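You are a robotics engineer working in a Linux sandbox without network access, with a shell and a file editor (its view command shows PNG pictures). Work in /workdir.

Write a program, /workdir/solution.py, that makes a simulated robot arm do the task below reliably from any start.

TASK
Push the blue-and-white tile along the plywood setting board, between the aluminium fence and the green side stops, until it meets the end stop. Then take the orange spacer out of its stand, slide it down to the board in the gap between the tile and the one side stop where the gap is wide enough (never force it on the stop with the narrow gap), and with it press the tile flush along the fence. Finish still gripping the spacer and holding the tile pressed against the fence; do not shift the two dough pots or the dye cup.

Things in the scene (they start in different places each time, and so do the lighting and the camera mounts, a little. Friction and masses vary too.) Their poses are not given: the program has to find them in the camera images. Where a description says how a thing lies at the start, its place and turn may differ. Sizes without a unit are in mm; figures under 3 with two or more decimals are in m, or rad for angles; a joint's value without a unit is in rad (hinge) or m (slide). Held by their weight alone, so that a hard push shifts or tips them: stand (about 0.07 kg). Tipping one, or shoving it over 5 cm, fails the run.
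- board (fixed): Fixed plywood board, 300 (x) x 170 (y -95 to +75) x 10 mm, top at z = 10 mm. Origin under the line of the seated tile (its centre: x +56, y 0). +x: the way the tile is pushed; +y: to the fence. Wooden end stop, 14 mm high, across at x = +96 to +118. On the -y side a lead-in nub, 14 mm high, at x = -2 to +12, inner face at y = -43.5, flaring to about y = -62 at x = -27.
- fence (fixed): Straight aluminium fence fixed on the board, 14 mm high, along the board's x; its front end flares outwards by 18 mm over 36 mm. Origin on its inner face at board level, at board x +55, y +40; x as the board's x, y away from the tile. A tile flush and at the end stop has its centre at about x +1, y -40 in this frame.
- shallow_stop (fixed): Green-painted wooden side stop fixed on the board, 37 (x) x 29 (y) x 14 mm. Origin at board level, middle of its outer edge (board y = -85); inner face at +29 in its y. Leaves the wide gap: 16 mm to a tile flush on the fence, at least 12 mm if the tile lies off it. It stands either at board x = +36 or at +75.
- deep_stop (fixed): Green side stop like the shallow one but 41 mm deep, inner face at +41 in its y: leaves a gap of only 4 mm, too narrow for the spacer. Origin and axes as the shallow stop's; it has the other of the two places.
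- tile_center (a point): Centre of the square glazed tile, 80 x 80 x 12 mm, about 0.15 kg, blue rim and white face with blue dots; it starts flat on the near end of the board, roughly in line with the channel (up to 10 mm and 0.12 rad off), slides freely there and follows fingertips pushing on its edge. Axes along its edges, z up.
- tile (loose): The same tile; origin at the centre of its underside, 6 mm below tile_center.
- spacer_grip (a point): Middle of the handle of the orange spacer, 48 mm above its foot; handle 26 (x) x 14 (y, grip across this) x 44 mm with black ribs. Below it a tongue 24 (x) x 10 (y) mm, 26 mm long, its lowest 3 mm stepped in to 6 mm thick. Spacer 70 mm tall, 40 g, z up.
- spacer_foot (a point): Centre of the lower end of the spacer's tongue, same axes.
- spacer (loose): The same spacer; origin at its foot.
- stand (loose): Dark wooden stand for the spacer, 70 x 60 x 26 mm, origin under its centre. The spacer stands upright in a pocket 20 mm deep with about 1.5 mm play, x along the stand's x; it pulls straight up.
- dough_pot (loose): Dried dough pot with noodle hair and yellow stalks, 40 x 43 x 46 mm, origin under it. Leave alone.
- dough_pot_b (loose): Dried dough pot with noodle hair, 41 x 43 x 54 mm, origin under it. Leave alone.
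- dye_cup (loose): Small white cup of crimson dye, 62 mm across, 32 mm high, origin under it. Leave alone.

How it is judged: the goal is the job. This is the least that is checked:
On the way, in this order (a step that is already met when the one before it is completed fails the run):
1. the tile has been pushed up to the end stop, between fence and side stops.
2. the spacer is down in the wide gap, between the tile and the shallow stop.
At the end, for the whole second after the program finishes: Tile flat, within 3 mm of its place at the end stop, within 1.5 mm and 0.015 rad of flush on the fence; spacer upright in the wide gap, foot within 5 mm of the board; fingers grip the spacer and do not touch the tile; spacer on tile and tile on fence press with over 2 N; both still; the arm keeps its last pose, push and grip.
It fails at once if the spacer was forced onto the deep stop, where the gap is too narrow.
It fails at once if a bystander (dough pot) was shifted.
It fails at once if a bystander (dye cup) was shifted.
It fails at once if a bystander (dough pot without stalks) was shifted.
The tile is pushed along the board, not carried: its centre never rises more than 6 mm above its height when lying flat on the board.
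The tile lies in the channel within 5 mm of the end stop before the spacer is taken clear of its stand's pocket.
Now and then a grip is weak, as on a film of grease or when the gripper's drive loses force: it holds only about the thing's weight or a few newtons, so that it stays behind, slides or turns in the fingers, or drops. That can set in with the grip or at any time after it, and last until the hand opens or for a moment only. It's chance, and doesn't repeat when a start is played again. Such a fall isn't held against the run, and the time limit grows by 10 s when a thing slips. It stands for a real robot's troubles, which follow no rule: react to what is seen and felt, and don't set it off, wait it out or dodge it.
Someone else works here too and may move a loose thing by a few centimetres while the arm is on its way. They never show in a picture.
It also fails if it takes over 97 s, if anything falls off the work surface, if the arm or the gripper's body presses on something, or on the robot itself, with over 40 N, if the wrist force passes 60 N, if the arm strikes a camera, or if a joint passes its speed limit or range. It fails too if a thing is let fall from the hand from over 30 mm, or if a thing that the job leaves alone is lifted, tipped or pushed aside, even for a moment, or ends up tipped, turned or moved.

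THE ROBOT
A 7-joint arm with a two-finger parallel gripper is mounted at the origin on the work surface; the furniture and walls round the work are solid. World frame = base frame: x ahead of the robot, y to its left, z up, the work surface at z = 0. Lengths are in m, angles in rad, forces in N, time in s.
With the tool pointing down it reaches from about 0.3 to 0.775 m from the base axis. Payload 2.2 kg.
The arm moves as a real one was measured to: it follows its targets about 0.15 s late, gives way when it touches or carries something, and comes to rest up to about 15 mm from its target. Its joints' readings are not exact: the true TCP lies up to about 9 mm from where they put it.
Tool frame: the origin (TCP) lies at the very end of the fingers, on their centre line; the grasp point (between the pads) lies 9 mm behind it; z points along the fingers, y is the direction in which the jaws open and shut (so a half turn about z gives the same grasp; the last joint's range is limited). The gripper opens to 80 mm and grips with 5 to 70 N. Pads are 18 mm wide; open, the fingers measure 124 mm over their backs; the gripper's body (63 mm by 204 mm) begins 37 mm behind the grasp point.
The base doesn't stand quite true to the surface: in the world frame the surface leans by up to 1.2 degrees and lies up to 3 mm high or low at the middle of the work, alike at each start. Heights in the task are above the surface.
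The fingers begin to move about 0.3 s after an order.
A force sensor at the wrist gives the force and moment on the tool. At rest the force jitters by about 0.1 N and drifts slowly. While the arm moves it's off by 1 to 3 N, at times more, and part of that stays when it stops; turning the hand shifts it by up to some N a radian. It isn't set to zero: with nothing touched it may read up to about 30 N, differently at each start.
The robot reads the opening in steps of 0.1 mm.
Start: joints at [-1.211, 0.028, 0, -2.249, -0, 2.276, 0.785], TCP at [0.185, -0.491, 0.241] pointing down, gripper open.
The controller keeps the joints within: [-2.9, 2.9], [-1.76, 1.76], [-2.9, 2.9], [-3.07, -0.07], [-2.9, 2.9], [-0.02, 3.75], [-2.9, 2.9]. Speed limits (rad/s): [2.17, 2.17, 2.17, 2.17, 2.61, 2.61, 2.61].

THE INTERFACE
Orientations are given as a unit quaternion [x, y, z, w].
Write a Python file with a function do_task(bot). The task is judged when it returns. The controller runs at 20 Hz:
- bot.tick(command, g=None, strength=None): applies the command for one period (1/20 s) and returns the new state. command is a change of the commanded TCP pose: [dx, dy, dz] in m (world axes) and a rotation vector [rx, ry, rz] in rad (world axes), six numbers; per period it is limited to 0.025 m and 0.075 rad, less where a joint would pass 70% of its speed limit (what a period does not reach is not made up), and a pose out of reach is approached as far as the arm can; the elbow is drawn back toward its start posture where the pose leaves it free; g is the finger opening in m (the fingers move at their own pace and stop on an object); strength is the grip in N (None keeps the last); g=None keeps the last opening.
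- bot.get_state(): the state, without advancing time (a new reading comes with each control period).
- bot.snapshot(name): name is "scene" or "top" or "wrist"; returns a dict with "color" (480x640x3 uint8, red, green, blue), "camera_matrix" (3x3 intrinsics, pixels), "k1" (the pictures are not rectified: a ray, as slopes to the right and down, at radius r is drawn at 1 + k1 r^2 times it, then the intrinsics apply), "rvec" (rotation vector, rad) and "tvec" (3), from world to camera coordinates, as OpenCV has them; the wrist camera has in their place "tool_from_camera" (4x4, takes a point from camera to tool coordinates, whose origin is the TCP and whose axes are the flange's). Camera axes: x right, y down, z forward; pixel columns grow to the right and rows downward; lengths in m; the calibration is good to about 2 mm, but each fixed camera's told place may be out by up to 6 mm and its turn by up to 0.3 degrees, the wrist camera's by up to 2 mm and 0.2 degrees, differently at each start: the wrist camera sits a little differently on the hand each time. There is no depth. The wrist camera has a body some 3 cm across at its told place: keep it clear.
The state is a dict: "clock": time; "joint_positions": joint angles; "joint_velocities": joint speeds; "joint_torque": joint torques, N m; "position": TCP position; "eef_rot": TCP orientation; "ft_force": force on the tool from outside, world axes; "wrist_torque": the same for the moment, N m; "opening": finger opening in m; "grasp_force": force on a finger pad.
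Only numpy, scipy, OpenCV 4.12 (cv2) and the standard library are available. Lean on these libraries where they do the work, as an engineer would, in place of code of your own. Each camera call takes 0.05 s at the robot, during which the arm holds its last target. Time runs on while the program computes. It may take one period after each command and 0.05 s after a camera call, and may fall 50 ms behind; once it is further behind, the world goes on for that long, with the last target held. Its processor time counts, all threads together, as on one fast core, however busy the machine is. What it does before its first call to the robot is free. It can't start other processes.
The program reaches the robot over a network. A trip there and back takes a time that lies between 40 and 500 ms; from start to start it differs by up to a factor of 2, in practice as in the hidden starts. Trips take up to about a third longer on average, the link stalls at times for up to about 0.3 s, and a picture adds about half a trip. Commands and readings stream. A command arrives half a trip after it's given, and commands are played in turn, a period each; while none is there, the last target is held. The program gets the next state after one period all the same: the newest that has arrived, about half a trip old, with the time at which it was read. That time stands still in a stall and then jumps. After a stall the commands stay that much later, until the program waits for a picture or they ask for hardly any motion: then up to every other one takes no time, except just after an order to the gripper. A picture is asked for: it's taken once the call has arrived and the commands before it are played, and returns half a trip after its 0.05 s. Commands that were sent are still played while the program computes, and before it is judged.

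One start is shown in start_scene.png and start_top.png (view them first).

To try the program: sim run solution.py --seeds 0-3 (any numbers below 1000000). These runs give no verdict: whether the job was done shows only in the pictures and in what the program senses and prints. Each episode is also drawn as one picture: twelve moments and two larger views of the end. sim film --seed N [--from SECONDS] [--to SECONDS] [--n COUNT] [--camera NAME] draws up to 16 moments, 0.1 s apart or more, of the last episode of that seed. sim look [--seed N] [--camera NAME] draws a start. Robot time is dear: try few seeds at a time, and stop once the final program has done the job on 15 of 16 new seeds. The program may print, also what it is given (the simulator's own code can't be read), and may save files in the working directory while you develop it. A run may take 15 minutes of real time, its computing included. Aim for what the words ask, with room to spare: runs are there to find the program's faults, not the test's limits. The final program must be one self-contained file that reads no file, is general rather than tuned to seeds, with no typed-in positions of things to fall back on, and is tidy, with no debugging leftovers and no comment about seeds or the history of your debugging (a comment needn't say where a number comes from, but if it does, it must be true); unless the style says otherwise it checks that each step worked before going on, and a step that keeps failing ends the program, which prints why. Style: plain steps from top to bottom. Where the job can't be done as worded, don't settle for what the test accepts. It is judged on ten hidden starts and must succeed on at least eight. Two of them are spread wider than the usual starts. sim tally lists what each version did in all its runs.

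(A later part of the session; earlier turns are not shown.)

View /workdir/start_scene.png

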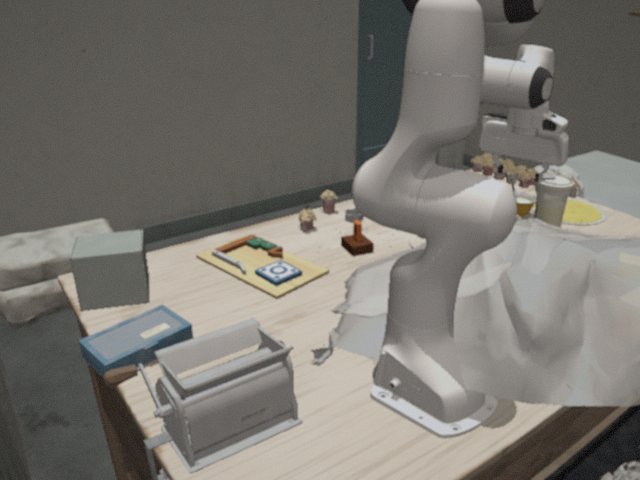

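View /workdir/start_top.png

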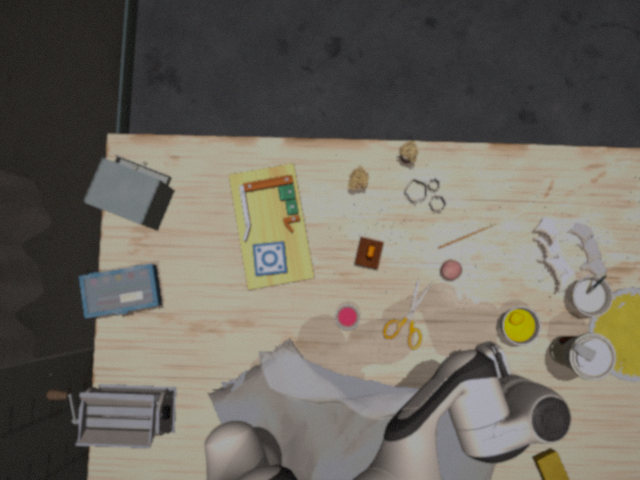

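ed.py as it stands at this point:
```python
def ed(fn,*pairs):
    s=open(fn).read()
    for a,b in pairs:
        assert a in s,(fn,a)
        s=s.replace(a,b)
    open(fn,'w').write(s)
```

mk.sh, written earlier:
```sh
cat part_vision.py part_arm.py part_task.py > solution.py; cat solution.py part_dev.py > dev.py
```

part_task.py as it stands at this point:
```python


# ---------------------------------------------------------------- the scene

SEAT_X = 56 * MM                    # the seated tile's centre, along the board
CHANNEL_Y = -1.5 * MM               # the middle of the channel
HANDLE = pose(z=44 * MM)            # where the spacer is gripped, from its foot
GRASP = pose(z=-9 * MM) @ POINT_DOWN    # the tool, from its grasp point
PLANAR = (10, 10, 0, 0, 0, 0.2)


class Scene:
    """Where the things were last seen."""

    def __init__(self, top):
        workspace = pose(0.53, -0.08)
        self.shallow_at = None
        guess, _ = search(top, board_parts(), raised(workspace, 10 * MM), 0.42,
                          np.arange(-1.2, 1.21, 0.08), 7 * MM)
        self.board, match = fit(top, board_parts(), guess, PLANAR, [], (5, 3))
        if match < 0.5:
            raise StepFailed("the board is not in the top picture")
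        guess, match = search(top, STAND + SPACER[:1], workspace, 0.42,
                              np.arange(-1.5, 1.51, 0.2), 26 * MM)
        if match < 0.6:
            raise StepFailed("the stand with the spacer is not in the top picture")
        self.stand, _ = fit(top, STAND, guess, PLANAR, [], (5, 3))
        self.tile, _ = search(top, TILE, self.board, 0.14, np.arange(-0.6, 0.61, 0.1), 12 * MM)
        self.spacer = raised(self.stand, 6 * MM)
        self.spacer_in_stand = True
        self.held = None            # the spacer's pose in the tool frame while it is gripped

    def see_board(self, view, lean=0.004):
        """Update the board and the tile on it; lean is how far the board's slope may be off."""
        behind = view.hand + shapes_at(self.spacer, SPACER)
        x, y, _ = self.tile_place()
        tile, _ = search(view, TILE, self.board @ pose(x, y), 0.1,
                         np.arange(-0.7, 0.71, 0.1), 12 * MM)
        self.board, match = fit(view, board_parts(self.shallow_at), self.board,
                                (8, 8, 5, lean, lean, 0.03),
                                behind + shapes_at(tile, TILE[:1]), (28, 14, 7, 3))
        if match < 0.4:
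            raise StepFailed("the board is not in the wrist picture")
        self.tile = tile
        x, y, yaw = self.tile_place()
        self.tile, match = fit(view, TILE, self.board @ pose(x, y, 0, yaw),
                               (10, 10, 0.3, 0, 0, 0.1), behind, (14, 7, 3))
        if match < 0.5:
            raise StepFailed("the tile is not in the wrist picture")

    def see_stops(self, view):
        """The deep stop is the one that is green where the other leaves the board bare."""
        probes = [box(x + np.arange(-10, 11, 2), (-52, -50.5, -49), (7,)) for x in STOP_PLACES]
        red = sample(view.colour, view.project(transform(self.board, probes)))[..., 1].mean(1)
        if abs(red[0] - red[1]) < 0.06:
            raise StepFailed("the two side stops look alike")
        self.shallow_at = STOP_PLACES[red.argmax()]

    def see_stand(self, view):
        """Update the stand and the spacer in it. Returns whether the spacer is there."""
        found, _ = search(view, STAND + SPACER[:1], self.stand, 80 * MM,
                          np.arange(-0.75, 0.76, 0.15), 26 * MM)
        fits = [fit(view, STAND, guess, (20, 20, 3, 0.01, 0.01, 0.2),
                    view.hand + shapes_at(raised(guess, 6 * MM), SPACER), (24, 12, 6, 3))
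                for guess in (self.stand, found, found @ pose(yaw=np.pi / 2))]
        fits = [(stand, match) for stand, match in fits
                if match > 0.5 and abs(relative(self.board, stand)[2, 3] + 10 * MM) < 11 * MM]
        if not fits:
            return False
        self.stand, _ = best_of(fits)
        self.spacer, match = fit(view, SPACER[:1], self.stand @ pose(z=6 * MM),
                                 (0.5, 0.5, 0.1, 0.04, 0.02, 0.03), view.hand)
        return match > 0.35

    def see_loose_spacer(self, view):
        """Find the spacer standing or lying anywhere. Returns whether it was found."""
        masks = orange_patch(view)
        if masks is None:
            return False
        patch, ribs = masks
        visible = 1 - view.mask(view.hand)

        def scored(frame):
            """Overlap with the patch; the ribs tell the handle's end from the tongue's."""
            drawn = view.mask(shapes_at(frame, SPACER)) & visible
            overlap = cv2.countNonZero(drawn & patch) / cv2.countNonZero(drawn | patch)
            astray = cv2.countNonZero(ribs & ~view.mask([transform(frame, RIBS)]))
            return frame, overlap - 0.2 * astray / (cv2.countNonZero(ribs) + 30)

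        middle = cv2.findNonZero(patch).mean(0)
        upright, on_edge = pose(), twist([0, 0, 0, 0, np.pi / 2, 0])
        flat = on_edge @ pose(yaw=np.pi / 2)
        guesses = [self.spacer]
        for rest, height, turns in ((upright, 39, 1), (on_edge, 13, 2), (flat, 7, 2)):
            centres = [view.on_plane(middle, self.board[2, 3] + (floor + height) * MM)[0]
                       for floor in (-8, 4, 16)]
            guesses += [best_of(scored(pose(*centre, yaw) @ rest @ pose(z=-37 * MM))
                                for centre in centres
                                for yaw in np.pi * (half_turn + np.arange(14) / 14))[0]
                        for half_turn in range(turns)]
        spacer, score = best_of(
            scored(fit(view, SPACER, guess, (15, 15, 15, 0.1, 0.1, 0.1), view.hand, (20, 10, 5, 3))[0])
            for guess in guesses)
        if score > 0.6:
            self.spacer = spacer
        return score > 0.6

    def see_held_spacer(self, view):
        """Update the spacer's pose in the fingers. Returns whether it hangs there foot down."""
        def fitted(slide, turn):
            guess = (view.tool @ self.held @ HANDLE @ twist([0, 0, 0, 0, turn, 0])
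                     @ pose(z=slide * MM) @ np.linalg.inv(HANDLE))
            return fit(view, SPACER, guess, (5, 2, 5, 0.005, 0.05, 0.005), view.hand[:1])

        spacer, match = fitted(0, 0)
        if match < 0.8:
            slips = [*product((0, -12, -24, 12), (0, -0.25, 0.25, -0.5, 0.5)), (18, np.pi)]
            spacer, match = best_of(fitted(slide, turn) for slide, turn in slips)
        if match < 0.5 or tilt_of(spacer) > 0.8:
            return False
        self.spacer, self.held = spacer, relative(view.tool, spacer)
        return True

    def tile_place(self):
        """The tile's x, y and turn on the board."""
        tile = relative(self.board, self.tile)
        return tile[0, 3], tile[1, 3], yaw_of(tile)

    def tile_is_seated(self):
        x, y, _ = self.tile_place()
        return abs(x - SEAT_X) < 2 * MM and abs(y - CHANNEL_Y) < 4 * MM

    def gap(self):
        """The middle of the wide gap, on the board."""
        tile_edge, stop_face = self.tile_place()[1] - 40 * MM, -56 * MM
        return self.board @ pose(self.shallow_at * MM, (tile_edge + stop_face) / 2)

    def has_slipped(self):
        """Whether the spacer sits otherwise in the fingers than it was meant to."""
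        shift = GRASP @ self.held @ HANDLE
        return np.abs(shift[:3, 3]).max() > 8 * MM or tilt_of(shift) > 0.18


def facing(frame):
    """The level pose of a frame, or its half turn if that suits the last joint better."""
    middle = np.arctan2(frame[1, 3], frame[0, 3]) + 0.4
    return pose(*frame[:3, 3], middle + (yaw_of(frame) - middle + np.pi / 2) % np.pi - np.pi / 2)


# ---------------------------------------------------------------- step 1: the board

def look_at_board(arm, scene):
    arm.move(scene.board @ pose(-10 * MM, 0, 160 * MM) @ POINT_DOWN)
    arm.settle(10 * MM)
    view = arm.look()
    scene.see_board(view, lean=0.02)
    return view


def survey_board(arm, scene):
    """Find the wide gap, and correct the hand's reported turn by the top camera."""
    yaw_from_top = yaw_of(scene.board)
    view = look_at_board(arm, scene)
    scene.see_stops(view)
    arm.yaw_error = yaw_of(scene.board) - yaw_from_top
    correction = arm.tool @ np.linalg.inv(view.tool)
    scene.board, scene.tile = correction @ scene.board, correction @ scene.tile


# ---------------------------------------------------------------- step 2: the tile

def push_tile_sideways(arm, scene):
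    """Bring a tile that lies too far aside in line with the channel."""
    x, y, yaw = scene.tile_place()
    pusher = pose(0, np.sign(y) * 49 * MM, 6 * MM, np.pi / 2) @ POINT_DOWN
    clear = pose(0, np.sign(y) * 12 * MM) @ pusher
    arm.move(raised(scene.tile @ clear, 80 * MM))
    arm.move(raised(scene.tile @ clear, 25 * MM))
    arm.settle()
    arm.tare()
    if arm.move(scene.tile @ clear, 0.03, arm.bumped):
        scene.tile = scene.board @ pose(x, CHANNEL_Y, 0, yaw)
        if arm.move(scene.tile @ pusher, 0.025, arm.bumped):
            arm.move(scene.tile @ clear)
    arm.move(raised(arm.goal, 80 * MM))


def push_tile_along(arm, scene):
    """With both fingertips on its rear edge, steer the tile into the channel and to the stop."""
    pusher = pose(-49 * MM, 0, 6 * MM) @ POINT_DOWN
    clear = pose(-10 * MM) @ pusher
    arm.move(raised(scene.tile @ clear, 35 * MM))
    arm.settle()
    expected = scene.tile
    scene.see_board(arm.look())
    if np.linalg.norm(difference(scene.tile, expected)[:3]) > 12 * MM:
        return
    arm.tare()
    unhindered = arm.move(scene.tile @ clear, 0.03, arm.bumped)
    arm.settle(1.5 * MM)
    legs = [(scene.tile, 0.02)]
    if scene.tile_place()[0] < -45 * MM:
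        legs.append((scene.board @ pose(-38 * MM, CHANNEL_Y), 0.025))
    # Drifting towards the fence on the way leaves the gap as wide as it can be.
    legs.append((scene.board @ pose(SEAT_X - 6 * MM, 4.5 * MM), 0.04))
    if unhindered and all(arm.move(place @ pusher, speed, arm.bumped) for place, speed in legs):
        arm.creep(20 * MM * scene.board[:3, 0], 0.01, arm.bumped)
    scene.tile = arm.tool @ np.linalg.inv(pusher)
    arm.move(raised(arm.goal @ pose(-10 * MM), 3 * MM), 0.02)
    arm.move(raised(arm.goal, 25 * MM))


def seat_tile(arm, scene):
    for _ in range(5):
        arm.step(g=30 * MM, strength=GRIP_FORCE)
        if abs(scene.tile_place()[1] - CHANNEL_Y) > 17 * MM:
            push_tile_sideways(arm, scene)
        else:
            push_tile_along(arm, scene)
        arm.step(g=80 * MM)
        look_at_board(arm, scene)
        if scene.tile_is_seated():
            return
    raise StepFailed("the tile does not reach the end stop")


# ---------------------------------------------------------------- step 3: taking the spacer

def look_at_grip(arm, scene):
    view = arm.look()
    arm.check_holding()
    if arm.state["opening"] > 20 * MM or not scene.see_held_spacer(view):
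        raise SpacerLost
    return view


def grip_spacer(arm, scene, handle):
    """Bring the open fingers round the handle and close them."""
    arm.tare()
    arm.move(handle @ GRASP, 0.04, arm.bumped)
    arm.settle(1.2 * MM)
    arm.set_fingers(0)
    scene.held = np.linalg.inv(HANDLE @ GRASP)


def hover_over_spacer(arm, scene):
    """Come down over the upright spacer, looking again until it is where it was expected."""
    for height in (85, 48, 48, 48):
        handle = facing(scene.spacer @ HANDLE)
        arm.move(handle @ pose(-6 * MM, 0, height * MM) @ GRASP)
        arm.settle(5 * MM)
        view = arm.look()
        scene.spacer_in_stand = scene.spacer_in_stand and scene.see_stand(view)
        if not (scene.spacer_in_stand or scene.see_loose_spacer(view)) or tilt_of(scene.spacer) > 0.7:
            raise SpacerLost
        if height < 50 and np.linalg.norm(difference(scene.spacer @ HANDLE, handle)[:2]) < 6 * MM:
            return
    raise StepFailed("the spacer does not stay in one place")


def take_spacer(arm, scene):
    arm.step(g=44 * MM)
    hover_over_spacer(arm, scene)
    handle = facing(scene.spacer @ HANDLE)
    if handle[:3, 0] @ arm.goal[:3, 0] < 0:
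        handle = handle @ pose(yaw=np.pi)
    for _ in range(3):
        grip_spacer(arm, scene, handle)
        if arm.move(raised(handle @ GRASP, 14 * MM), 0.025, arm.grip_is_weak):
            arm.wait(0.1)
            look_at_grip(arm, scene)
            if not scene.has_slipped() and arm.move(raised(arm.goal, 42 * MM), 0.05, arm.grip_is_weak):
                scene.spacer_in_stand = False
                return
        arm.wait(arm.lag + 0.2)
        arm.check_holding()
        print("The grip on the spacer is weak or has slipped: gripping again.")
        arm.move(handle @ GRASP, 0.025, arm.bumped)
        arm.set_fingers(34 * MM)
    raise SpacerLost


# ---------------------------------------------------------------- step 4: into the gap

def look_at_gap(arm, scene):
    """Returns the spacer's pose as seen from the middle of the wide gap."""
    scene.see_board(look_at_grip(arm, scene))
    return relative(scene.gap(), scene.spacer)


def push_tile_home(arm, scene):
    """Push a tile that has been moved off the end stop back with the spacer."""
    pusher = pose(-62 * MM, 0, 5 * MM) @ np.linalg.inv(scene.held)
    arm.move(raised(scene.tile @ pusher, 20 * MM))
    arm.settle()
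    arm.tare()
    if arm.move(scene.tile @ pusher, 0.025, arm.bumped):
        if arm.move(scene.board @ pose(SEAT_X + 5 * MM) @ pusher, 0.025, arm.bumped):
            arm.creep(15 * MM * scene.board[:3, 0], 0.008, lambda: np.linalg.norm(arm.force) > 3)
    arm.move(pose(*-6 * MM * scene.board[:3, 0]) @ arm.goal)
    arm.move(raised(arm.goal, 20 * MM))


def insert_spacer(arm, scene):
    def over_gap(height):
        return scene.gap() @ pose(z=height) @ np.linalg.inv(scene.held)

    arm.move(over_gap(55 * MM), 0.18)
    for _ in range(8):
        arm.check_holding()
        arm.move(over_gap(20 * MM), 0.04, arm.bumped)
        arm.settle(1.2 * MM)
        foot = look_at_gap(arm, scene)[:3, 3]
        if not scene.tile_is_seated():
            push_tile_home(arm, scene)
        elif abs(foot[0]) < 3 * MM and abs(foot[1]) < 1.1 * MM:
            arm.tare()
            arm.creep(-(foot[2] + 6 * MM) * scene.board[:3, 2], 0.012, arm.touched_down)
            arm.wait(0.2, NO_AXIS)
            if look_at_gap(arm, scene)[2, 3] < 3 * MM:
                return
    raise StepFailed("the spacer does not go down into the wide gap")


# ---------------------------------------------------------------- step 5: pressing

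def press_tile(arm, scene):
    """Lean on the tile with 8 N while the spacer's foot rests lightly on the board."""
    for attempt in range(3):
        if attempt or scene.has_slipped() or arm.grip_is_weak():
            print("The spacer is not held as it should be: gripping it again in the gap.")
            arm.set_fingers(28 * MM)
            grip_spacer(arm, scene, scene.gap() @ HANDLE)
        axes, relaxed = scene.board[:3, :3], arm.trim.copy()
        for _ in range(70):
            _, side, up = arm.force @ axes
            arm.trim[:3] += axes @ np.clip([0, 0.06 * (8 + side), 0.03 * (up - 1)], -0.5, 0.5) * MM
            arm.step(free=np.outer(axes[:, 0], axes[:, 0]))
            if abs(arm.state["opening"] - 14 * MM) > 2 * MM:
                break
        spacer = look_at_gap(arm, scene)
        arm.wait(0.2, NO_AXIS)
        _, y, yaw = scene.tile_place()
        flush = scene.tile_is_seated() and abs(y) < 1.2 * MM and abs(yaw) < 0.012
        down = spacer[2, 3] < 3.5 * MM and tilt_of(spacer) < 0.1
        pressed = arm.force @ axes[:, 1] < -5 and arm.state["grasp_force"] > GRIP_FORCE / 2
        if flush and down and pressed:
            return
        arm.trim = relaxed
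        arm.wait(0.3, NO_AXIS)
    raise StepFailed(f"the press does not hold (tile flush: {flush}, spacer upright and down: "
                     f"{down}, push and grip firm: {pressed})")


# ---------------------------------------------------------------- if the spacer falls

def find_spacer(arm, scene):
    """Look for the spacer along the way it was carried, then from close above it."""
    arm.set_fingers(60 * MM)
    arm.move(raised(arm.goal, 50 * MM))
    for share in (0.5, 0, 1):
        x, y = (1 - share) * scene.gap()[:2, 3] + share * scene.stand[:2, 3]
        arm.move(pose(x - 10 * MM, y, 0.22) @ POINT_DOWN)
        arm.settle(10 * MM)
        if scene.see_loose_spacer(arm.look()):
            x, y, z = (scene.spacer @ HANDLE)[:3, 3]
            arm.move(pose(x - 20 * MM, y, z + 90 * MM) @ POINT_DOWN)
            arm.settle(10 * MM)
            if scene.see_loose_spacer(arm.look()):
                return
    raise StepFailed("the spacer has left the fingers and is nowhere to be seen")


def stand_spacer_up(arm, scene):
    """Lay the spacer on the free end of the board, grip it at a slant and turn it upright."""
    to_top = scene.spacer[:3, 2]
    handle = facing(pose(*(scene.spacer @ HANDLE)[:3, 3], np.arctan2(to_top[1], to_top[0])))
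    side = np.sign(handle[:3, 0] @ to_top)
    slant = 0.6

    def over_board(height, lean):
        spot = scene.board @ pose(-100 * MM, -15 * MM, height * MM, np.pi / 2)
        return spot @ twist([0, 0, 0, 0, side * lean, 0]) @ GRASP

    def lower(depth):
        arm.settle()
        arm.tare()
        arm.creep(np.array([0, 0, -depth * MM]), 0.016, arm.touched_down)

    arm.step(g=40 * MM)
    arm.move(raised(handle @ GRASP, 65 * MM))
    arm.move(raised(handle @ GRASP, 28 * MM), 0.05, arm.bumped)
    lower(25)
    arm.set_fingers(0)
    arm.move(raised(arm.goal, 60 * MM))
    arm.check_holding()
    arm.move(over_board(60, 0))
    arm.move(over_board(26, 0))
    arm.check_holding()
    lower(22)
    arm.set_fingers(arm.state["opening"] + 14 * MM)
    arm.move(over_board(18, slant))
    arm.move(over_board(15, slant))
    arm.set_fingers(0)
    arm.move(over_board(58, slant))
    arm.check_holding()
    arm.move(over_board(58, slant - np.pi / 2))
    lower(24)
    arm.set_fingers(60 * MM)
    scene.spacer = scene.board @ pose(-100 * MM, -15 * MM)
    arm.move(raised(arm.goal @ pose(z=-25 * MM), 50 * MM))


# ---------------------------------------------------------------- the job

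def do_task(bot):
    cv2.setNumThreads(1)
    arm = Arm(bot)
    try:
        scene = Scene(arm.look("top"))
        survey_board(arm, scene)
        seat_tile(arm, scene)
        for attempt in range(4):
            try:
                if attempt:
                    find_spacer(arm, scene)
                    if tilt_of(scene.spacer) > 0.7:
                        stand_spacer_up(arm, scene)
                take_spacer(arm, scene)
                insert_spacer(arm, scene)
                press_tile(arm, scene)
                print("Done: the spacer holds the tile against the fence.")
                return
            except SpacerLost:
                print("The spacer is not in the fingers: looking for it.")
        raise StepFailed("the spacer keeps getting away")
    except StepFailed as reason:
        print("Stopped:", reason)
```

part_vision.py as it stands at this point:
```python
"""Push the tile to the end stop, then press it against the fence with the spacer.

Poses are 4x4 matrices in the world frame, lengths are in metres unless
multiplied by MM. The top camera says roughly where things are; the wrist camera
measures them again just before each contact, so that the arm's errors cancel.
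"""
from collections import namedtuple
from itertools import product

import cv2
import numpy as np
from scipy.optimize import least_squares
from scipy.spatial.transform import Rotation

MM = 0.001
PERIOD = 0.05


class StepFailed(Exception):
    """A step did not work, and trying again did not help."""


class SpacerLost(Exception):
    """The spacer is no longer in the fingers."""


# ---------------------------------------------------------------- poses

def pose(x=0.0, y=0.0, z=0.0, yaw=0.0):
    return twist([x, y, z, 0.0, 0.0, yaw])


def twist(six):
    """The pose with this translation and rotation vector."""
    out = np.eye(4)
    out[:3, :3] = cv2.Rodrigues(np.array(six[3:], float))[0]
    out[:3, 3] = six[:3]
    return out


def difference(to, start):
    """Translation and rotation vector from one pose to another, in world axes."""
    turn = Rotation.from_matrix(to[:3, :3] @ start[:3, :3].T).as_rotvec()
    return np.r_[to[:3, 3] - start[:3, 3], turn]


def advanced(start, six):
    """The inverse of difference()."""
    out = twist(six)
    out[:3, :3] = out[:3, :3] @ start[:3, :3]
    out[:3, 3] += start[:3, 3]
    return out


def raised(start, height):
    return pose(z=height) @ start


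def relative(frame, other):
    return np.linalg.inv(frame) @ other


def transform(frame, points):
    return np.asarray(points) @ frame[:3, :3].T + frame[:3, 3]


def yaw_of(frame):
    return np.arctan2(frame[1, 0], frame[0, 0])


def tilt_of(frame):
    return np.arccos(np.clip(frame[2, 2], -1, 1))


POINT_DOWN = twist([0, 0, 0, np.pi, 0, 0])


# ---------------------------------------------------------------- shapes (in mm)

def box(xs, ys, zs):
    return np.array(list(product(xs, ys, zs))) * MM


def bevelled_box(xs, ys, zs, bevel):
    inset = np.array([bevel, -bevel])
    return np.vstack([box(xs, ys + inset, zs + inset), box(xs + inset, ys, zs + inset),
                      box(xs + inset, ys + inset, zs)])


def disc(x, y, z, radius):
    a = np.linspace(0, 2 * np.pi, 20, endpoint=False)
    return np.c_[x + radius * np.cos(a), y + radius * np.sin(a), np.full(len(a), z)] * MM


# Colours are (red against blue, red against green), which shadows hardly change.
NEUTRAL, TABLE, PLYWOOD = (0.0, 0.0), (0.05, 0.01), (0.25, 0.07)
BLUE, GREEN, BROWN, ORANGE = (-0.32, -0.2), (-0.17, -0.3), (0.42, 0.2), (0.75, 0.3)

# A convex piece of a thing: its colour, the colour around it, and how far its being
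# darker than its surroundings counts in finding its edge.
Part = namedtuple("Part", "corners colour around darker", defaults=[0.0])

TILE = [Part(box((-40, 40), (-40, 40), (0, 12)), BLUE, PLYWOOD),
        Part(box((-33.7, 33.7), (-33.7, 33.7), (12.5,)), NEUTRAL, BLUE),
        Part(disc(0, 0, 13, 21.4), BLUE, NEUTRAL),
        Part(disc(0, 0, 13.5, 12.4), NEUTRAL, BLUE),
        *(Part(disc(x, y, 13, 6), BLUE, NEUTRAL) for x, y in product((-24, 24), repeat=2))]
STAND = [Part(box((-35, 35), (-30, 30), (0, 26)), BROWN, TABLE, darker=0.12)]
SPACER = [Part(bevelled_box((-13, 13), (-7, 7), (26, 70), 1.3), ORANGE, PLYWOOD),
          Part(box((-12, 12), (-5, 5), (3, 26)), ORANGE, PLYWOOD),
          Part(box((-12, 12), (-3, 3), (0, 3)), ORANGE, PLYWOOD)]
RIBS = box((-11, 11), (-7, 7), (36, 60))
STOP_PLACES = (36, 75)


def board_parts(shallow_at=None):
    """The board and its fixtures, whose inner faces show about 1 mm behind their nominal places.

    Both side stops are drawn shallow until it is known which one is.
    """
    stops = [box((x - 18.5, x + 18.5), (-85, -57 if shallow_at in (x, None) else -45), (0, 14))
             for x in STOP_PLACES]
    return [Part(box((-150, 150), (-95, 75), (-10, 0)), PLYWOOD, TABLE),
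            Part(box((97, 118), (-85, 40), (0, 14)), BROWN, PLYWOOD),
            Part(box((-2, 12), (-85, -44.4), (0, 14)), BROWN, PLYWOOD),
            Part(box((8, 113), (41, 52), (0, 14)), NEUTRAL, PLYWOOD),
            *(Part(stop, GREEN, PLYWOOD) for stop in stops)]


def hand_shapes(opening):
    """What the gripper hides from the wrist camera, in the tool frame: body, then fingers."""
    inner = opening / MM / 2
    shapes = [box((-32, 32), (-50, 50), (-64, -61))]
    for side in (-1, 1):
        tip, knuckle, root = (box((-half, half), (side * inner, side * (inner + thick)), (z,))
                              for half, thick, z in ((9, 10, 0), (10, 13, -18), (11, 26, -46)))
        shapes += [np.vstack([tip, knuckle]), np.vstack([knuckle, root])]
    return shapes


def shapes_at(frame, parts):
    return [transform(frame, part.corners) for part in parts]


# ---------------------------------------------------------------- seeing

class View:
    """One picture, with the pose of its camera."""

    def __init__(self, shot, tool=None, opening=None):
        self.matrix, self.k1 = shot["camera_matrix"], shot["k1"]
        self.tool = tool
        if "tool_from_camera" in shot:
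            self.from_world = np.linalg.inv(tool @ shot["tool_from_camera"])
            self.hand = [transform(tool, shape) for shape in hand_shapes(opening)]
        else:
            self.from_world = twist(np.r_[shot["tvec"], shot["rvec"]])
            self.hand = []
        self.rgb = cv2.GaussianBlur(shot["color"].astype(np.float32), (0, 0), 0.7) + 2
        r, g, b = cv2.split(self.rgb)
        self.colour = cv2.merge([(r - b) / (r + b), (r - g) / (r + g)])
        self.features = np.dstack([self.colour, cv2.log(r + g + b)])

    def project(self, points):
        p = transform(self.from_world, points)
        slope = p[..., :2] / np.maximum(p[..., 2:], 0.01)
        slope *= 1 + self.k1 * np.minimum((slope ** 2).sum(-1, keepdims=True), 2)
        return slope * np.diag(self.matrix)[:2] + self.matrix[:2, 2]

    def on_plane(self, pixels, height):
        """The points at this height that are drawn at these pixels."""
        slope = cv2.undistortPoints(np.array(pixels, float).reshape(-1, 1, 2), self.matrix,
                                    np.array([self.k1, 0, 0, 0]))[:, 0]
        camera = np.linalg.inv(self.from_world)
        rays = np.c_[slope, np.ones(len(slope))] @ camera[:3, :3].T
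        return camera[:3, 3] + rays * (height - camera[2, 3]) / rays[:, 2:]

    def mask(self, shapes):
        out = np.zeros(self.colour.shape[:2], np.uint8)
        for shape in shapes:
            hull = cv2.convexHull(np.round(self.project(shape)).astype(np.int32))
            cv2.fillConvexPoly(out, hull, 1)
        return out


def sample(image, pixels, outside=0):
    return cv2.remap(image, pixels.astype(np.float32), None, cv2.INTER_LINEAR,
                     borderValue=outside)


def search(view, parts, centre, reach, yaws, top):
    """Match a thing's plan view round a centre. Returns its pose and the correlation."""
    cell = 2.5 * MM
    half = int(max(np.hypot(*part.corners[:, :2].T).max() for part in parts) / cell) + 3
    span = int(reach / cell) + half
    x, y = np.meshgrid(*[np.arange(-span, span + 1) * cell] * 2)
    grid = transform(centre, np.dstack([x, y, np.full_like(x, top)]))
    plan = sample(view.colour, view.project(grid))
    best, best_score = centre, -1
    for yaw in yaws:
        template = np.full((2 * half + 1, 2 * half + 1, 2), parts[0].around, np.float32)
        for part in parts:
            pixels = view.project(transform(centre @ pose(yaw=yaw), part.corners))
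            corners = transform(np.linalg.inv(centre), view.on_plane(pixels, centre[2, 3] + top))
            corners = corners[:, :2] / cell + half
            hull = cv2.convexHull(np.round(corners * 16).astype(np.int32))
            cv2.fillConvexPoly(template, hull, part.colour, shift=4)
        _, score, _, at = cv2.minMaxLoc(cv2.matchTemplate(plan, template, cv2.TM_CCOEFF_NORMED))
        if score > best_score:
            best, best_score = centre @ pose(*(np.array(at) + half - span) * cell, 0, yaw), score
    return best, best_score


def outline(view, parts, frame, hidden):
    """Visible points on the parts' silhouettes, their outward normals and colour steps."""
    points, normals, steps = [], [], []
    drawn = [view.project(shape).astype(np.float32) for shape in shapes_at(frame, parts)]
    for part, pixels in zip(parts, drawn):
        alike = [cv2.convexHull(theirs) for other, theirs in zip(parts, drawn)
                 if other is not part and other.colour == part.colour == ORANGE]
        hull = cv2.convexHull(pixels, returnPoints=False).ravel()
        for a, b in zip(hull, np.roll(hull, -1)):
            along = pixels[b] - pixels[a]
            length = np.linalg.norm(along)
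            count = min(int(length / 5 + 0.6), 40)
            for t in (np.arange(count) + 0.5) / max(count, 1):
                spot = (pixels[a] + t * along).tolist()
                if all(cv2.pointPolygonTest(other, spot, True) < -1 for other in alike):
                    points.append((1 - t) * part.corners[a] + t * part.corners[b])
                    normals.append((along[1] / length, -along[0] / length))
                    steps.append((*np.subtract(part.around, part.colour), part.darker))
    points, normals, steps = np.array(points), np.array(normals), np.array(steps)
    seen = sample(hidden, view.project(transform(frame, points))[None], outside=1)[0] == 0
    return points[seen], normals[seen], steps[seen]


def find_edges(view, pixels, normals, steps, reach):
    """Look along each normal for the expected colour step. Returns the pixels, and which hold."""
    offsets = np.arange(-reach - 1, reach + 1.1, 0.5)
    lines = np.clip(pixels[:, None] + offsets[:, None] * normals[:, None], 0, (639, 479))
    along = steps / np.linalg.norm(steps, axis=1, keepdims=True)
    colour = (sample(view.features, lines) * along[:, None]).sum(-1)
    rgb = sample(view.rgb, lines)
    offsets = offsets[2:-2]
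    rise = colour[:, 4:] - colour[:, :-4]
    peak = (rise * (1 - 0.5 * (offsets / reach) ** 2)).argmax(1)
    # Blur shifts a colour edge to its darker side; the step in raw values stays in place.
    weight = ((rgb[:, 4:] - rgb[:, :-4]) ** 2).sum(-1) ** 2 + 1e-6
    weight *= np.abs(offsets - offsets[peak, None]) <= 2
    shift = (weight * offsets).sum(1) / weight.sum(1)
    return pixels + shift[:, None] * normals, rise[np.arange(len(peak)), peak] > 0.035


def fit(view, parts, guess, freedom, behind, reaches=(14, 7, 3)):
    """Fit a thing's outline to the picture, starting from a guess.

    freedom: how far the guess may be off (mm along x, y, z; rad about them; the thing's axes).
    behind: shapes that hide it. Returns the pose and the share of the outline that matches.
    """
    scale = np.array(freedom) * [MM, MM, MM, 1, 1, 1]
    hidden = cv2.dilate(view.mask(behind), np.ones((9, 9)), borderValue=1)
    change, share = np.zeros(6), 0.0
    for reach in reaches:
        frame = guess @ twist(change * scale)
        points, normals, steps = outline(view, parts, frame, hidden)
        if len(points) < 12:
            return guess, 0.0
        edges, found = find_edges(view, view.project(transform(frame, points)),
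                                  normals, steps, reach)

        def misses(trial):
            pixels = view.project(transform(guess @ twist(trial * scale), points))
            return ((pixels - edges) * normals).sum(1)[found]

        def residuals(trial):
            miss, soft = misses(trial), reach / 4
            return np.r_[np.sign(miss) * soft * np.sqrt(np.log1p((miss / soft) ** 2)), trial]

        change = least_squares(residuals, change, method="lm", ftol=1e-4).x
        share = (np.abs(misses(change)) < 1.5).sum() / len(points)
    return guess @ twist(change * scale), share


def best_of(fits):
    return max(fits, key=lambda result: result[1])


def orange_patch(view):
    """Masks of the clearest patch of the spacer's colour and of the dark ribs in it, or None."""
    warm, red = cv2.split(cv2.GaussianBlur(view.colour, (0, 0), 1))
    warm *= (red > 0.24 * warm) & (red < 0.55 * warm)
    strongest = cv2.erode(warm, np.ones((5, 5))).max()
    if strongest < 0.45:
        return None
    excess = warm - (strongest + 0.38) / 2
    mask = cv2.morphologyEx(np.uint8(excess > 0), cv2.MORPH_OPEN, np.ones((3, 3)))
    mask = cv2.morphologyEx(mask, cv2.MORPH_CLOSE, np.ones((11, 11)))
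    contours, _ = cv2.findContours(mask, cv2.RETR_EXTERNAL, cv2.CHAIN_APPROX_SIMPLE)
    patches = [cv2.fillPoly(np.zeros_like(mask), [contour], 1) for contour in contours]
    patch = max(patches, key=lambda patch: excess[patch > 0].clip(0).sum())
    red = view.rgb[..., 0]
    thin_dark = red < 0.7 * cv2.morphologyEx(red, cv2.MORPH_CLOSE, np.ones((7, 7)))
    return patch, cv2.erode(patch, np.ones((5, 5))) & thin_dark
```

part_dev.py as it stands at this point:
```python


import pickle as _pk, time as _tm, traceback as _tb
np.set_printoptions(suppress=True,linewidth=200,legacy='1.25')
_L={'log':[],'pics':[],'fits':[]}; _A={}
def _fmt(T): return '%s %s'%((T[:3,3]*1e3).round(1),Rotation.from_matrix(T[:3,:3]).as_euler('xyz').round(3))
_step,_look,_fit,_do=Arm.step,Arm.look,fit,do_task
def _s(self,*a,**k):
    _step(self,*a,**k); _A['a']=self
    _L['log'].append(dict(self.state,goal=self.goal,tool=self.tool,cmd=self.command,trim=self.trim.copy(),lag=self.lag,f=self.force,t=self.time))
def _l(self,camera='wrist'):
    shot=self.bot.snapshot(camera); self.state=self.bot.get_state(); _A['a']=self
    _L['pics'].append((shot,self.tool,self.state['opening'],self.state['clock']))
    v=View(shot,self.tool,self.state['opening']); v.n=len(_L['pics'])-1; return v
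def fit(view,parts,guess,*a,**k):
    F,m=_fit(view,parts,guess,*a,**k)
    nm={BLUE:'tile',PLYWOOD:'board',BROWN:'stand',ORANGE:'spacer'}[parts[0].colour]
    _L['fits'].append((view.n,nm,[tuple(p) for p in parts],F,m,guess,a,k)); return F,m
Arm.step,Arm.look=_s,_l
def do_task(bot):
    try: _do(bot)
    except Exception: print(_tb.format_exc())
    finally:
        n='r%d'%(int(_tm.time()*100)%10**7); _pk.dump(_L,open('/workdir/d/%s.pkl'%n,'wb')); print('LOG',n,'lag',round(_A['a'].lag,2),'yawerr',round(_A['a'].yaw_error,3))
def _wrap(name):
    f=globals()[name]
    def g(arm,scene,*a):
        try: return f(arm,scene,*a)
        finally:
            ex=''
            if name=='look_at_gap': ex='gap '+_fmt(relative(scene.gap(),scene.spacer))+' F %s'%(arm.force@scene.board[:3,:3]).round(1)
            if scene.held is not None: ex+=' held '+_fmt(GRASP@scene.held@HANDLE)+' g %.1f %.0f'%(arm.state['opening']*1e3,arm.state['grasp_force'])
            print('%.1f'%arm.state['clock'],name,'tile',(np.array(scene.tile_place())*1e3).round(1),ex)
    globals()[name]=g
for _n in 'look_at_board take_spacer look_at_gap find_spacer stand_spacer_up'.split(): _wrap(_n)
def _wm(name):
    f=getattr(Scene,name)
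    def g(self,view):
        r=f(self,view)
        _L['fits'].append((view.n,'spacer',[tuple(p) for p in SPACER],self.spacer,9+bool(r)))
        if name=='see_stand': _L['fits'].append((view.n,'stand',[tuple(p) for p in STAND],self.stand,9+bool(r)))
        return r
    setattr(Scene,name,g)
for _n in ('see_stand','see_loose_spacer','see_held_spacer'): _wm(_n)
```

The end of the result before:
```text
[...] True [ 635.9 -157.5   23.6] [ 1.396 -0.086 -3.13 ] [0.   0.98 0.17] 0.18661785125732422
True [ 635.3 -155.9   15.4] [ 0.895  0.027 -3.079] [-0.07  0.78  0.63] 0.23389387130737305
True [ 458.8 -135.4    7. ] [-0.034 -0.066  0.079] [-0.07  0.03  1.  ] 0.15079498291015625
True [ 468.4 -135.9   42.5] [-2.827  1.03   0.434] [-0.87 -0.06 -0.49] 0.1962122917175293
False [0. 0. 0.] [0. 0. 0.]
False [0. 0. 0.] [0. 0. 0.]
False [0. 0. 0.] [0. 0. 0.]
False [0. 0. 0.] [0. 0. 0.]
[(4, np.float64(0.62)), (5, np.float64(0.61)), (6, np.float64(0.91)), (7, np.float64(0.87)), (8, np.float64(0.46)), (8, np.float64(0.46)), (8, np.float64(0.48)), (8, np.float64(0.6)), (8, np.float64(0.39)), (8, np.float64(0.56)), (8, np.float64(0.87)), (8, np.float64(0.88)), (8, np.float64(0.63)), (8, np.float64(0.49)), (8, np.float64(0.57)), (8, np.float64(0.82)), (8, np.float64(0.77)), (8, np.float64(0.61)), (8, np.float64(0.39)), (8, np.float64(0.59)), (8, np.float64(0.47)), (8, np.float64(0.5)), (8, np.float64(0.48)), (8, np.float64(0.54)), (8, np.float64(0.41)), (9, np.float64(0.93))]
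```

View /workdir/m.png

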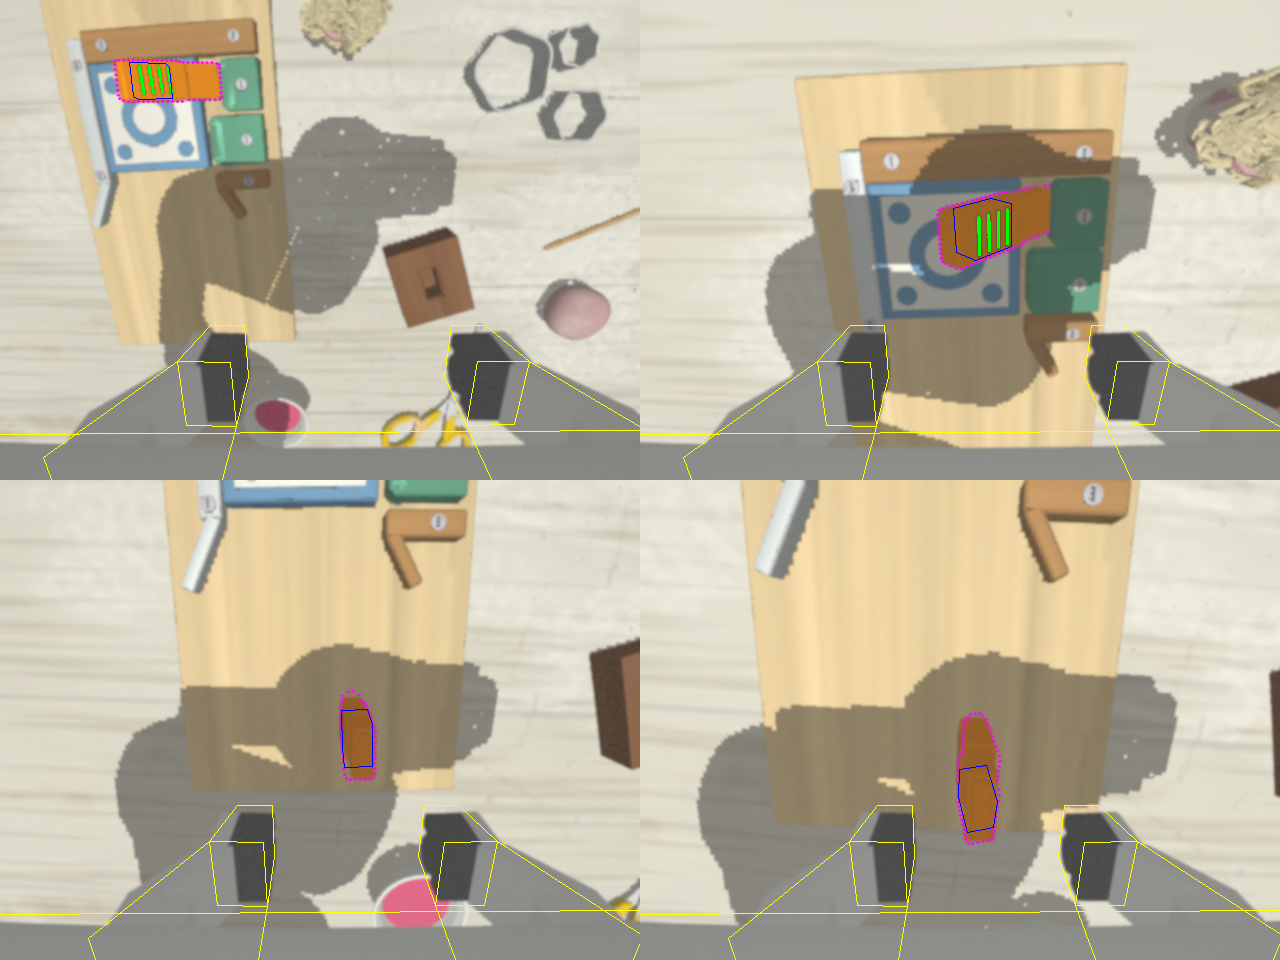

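```bash
cd /workdir; python3 - <<'E'
from ed import ed
s=open('part_task.py').read()
a=s.index("    def see_loose_spacer");b=s.index("    def see_held_spacer")
s=s[:a]+'''    def see_loose_spacer(self, view, sightings):
        """Find the spacer standing, leaning or lying anywhere. Returns whether it was found.

        One silhouette can be read in several ways, so the pose must also suit the
        earlier sightings; this one is added to them.
        """
        latest = Sighting(view)
        if latest.patch is None:
            return False
        middle = cv2.findNonZero(latest.patch).mean(0)
        guesses = [self.spacer]
        for tilt, roll, half_turn in [(0, 0, 0), *product([np.pi / 2], [0], [0, 1]),
                                      *product([np.pi / 2, 0.8], [np.pi / 2], [0, 1])]:
            rest = twist([0, 0, 0, 0, tilt, 0]) @ pose(z=-37 * MM, yaw=roll)
            height = self.board[2, 3] - np.vstack(shapes_at(rest, SPACER))[:, 2].min()
            centres = [view.on_plane(middle, height + floor * MM)[0] for floor in (-8, 3, 14)]
            guesses.append(max((pose(*centre, yaw) @ rest for centre in centres
                                for yaw in np.pi * (half_turn + np.arange(14) / 14)),
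                               key=latest.score))
        fits = [fit(view, SPACER, guess, (15, 15, 15, 0.1, 0.1, 0.1), view.hand, (20, 10, 5, 3))[0]
                for guess in guesses]
        spacer = max(fits, key=lambda frame: 2 * latest.score(frame)
                     + sum(earlier.score(frame) for earlier in sightings))
        if latest.score(spacer) < 0.6:
            return False
        self.spacer = spacer
        sightings.append(latest)
        return True

'''+s[b:]
open('part_task.py','w').write(s)
s=open('part_vision.py').read()
s=s[:s.index("def orange_patch")]+'''class Sighting:
    """The clearest patch of the spacer's colour in a picture, and the dark ribs in it."""

    def __init__(self, view):
        self.view, self.patch = view, None
        warm, red = cv2.split(cv2.GaussianBlur(view.colour, (0, 0), 1))
        warm *= (red > 0.24 * warm) & (red < 0.55 * warm)
        strongest = cv2.erode(warm, np.ones((5, 5))).max()
        if strongest < 0.45:
            return
        excess = (warm - (strongest + 0.38) / 2).clip(0)
        mask = cv2.morphologyEx(np.uint8(excess > 0), cv2.MORPH_OPEN, np.ones((3, 3)))
        mask = cv2.morphologyEx(mask, cv2.MORPH_CLOSE, np.ones((11, 11)))
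        contours, _ = cv2.findContours(mask, cv2.RETR_EXTERNAL, cv2.CHAIN_APPROX_SIMPLE)
        self.patch = max((cv2.fillPoly(np.zeros_like(mask), [contour], 1) for contour in contours),
                         key=lambda patch: (excess * patch).sum())
        bright = view.rgb[..., 0]
        thin_dark = bright < 0.7 * cv2.morphologyEx(bright, cv2.MORPH_CLOSE, np.ones((7, 7)))
        self.ribs = cv2.erode(self.patch, np.ones((5, 5))) & thin_dark
        self.visible = 1 - view.mask(view.hand)

    def score(self, spacer):
        """How well a pose covers the patch; the ribs tell the handle's end from the tongue's."""
        drawn = self.view.mask(shapes_at(spacer, SPACER)) & self.visible
        overlap = cv2.countNonZero(drawn & self.patch) / cv2.countNonZero(drawn | self.patch)
        astray = cv2.countNonZero(self.ribs & ~self.view.mask([transform(spacer, RIBS)]))
        return overlap - 0.2 * astray / (cv2.countNonZero(self.ribs) + 30)
'''
s=s.replace("(-7, 7), (36, 60))","(-7.5, 7.5), (34, 59))")
open('part_vision.py','w').write(s)
ed('part_task.py',
("PLANAR =","FALLEN = 0.35                       # the spacer's tilt beyond which it has to be stood up\nPLANAR ="),
('''    def has_slipped(self):''','''    def handle(self):
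        """Where to grip the standing spacer; one that leans is righted by the closing fingers."""
        if tilt_of(self.spacer) > 0.16:
            return facing(self.spacer) @ HANDLE
        return facing(self.spacer @ HANDLE)

    def has_slipped(self):'''),
('''    for height in (85, 48, 48, 48):
        handle = facing(scene.spacer @ HANDLE)
''','''    sightings = []
    for height in (85, 48, 48, 48):
        handle = scene.handle()
'''),
('''        if not (scene.spacer_in_stand or scene.see_loose_spacer(view)) or tilt_of(scene.spacer) > 0.7:
            raise SpacerLost
        if height < 50 and np.linalg.norm(difference(scene.spacer @ HANDLE, handle)[:2]) < 6 * MM:
            return
''','''        seen = scene.spacer_in_stand or scene.see_loose_spacer(view, sightings)
        if not seen or tilt_of(scene.spacer) > FALLEN:
            raise SpacerLost
        moved = difference(scene.handle(), handle)
        if height < 50 and np.linalg.norm(moved[:2]) < 6 * MM and abs(moved[5]) < 0.3:
            return
'''),
('''    arm.step(g=44 * MM)
    hover_over_spacer(arm, scene)
    handle = facing(scene.spacer @ HANDLE)
    if handle[:3, 0] @ arm.goal[:3, 0] < 0:
        handle = handle @ pose(yaw=np.pi)
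''','''    arm.step(g=(44 if scene.spacer_in_stand else 70) * MM)
    hover_over_spacer(arm, scene)
    handle = scene.handle()
'''),
('''        arm.settle(1.2 * MM)
        foot = look_at_gap(arm, scene)[:3, 3]
        if not scene.tile_is_seated():
            push_tile_home(arm, scene)
''','''        arm.check_holding()
        arm.settle(1.2 * MM)
        foot = look_at_gap(arm, scene)[:3, 3]
        if not scene.tile_is_seated():
            push_tile_home(arm, scene)
        elif foot[2] < 3 * MM:
            return
'''),
('''    arm.set_fingers(60 * MM)
    arm.move(raised(arm.goal, 50 * MM))
    for share in (0.5, 0, 1):
''','''    if arm.state["opening"] > 8 * MM:
        arm.set_fingers(60 * MM)
    arm.move(raised(arm.goal, 30 * MM))
    arm.step(g=80 * MM)
    for share in (0.5, 0, 1):
        sightings = []
'''),
("scene.see_loose_spacer(arm.look())","scene.see_loose_spacer(arm.look(), sightings)"),
("    slant = 0.6\n","    slant = 0.6\n    rise = np.clip(np.arcsin(to_top[2]), 0, slant)\n"),
('''    arm.move(over_board(60, 0))
    arm.move(over_board(26, 0))
    arm.check_holding()
    lower(22)''','''    arm.move(over_board(60, rise))
    arm.move(over_board(24, rise), 0.05, arm.bumped)
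    arm.check_holding()
    lower(20)'''),
("    lower(24)\n","    lower(34)\n"),
("        arm.settle()\n        arm.tare()\n        arm.creep(np.array","        arm.settle(5 * MM)\n        arm.tare()\n        arm.creep(np.array"),
("    arm.move(raised(handle @ GRASP, 28 * MM), 0.05, arm.bumped)\n    lower(25)","    arm.tare()\n    arm.move(raised(handle @ GRASP, 25 * MM), 0.05, arm.bumped)\n    lower(23)"),
("if tilt_of(scene.spacer) > 0.7:","if tilt_of(scene.spacer) > FALLEN:"),
("    arm.move(over_gap(55 * MM), 0.18)\n","    arm.move(over_gap(55 * MM), 0.18)\n    arm.tare()\n"))
ed('part_dev.py',("def g(self,view):\n        r=f(self,view)","def g(self,view,*a):\n        r=f(self,view,*a)"))
ed('part_drop.py',("%45+3","%22+1"))
E
sh mk.sh; cat dev.py part_drop.py > devdrop.py; time sim run devdrop.py --seeds 8-11 | cut -c1-190
```

```text
seed 8: ran (91.7 s, 2.51 s of it while the program computed)
  peaks (forces smoothed over 0.04 s; joint_speed as a share of its limit): {'wrist_N': 9.4, 'joint_speed': 0.65}
  printed:
    4.9 look_at_board tile [-80.4   2.   98.9] 
    18.9 look_at_board tile [56.1  0.  -0.7] 
    29.1 take_spacer tile [56.1  0.  -0.7]  held [-1.8  0.5 -2.6] [-0.009 -0.014 -0.004] g 13.7 60
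    DROP in 11
    The spacer is not in the fingers: looking for it.
    36.1 find_spacer tile [56.1  0.  -0.7]  held [-1.8  0.5 -2.6] [-0.009 -0.014 -0.004] g 79.9 0
    60.0 stand_spacer_up tile [56.1  0.  -0.7]  held [-1.8  0.5 -2.6] [-0.009 -0.014 -0.004] g 60.1 0
    73.5 take_spacer tile [56.1  0.  -0.7]  held [-0.5  0.3  1.6] [-0.002  0.009  0.001] g 13.7 60
    76.6 look_at_gap tile [55.6 -0.1  0.4] gap [ 2.8 -1.6 21.5] [-0.004  0.006 -0.002] F [0.2 0.9 0. ] held [-0.2  0.3  1.9] [-0.004  0.012  0.002] g 13.8 29
    78.8 look_at_gap tile [55.5 -0.3 -0.6] gap [ 0.7 -0.8 19. ] [-0.004 -0.001 -0.   ] F [ 0.1  0.7 -0.2] held [-0.2  0.3  2.1] [-0.005  0.014  0.003] g 13.8 29
    82.2 look_at_gap tile [55.6 -0.5 -1.3] gap [-0.5 -0.4 -1.5] [-0.     0.015 -0.   ] F [-0.4  0.2  2.1] held [-0.3  0.3  2.3] [-0.004  0.025  0.004] g 13.8 29
    The spacer is not held as it should be: gripping it again in the gap.
    89.8 look_at_gap tile [55.5 -0.4 -0.1] gap [-0.2  2.2 -1.4] [-0.013  0.01  -0.005] F [ 0.5 -8.   0.7] held [-0.2  0.4 -1.3] [-0.013  0.013 -0.004] g 13.7 60
    Done: the spacer holds the tile against the fence.
    LOG r1716197 lag 0.43 yawerr 0.022
seed 9: stopped at 107.01 s: out of time (107.01 s, 3.19 s of it while the program computed)
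  peaks (forces smoothed over 0.04 s; joint_speed as a share of its limit): {'wrist_N': 23.89, 'joint_speed': 0.57}
  printed:
    4.6 look_at_board tile [-78.3  -4.1 -52.9] 
    15.7 look_at_board tile [-32.4   0.3   8.2] 
    24.2 look_at_board tile [-6.3 -0.   1.3] 
    34.5 look_at_board tile [56.2  0.1  0.4] 
    43.8 take_spacer tile [56.2  0.1  0.4]  held [-3.4 -1.6 -3.9] [0.    0.014 0.004] g 13.7 60
    DROP in 14
    The spacer is not in the fingers: looking for it.
    50.0 find_spacer tile [56.2  0.1  0.4]  held [-3.4 -1.6 -3.9] [0.    0.014 0.004] g 79.9 0
    78.8 stand_spacer_up tile [56.2  0.1  0.4]  held [-3.4 -1.6 -3.9] [0.    0.014 0.004] g 60.1 0
    86.2 take_spacer tile [56.2  0.1  0.4]  held [-3.4 -1.6 -3.9] [0.    0.014 0.004] g 69.9 0
    The spacer is not in the fingers: looking for it.
    98.3 find_spacer tile [56.2  0.1  0.4]  held [-3.4 -1.6 -3.9] [0.    0.014 0.004] g 79.9 0
    100.0 take_spacer tile [56.2  0.1  0.4]  held [-3.4 -1.6 -3.9] [0.    0.014 0.004] g 69.9 0
    The spacer is not in the fingers: looking for it.
    106.8 find_spacer tile [56.2  0.1  0.4]  held [-3.4 -1.6 -3.9] [0.    0.014 0.004] g 79.9 0
    LOG r1717213 lag 0.38 yawerr 0.028
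seed 10: stopped at 97.01 s: out of time (97.01 s, 2.21 s of it while the program computed)
  peaks (forces smoothed over 0.04 s; joint_speed as a share of its limit): {'wrist_N': 12.18, 'joint_speed': 0.59}
  printed:
    4.8 look_at_board tile [-77.6  -7.2 -66. ] 
    20.6 look_at_board tile [56.2 -0.3  0.6] 
    The grip on the spacer is weak or has slipped: gripping again.
    35.1 take_spacer tile [56.2 -0.3  0.6]  held [-1.5  0.9 -0.8] [-0.001  0.023  0.002] g 13.7 60
    DROP in 14
    The spacer is not in the fingers: looking for it.
    42.8 find_spacer tile [56.2 -0.3  0.6]  held [-1.5  0.9 -0.8] [-0.001  0.023  0.002] g 79.9 0
    69.1 stand_spacer_up tile [56.2 -0.3  0.6]  held [-1.5  0.9 -0.8] [-0.001  0.023  0.002] g 60.1 0
    73.0 take_spacer tile [56.2 -0.3  0.6]  held [-1.5  0.9 -0.8] [-0.001  0.023  0.002] g 69.9 0
    The spacer is not in the fingers: looking for it.
    80.0 find_spacer tile [56.2 -0.3  0.6]  held [-1.5  0.9 -0.8] [-0.001  0.023  0.002] g 79.9 0
    96.8 stand_spacer_up tile [56.2 -0.3  0.6]  held [-1.5  0.9 -0.8] [-0.001  0.023  0.002] g 25.5 60
    LOG r1715578 lag 0.49 yawerr 0.023
seed 11: stopped at 97.01 s: out of time (97.01 s, 2.48 s of it while the program computed)
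  peaks (forces smoothed over 0.04 s; joint_speed as a share of its limit): {'wrist_N': 24.76, 'joint_speed': 0.53}
  printed:
    4.3 look_at_board tile [-81.8   6.3 115.1] 
    14.5 look_at_board tile [-31.9  -0.2  15.8] 
    23.2 look_at_board tile [-1.6 -0.7 15.8] 
    33.6 look_at_board tile [56.2  0.   0. ] 
    43.7 take_spacer tile [56.2  0.   0. ]  held [-3.3 -1.2 -3.9] [ 0.007 -0.006  0.006] g 13.7 60
    DROP in 20
    The spacer is not in the fingers: looking for it.
    51.3 find_spacer tile [56.2  0.   0. ]  held [-3.3 -1.2 -3.9] [ 0.007 -0.006  0.006] g 79.9 0
    80.1 stand_spacer_up tile [56.2  0.   0. ]  held [-3.3 -1.2 -3.9] [ 0.007 -0.006  0.006] g 60.1 0
    96.9 take_spacer tile [56.2  0.   0. ]  held [-3.1 -1.4  0.2] [ 0.008 -0.006  0.006] g 13.7 60
    LOG r1716080 lag 0.55 yawerr 0.022
seed 8 drawn, picture: /workdir/pics/film_14_8.png
seed 9 drawn, picture: /workdir/pics/film_14_9.png
seed 10 drawn, picture: /workdir/pics/film_14_10.png
seed 11 drawn, picture: /workdir/pics/film_14_11.png
4 run

real	1m53.623s
user	0m0.034s
sys	0m0.004s
```

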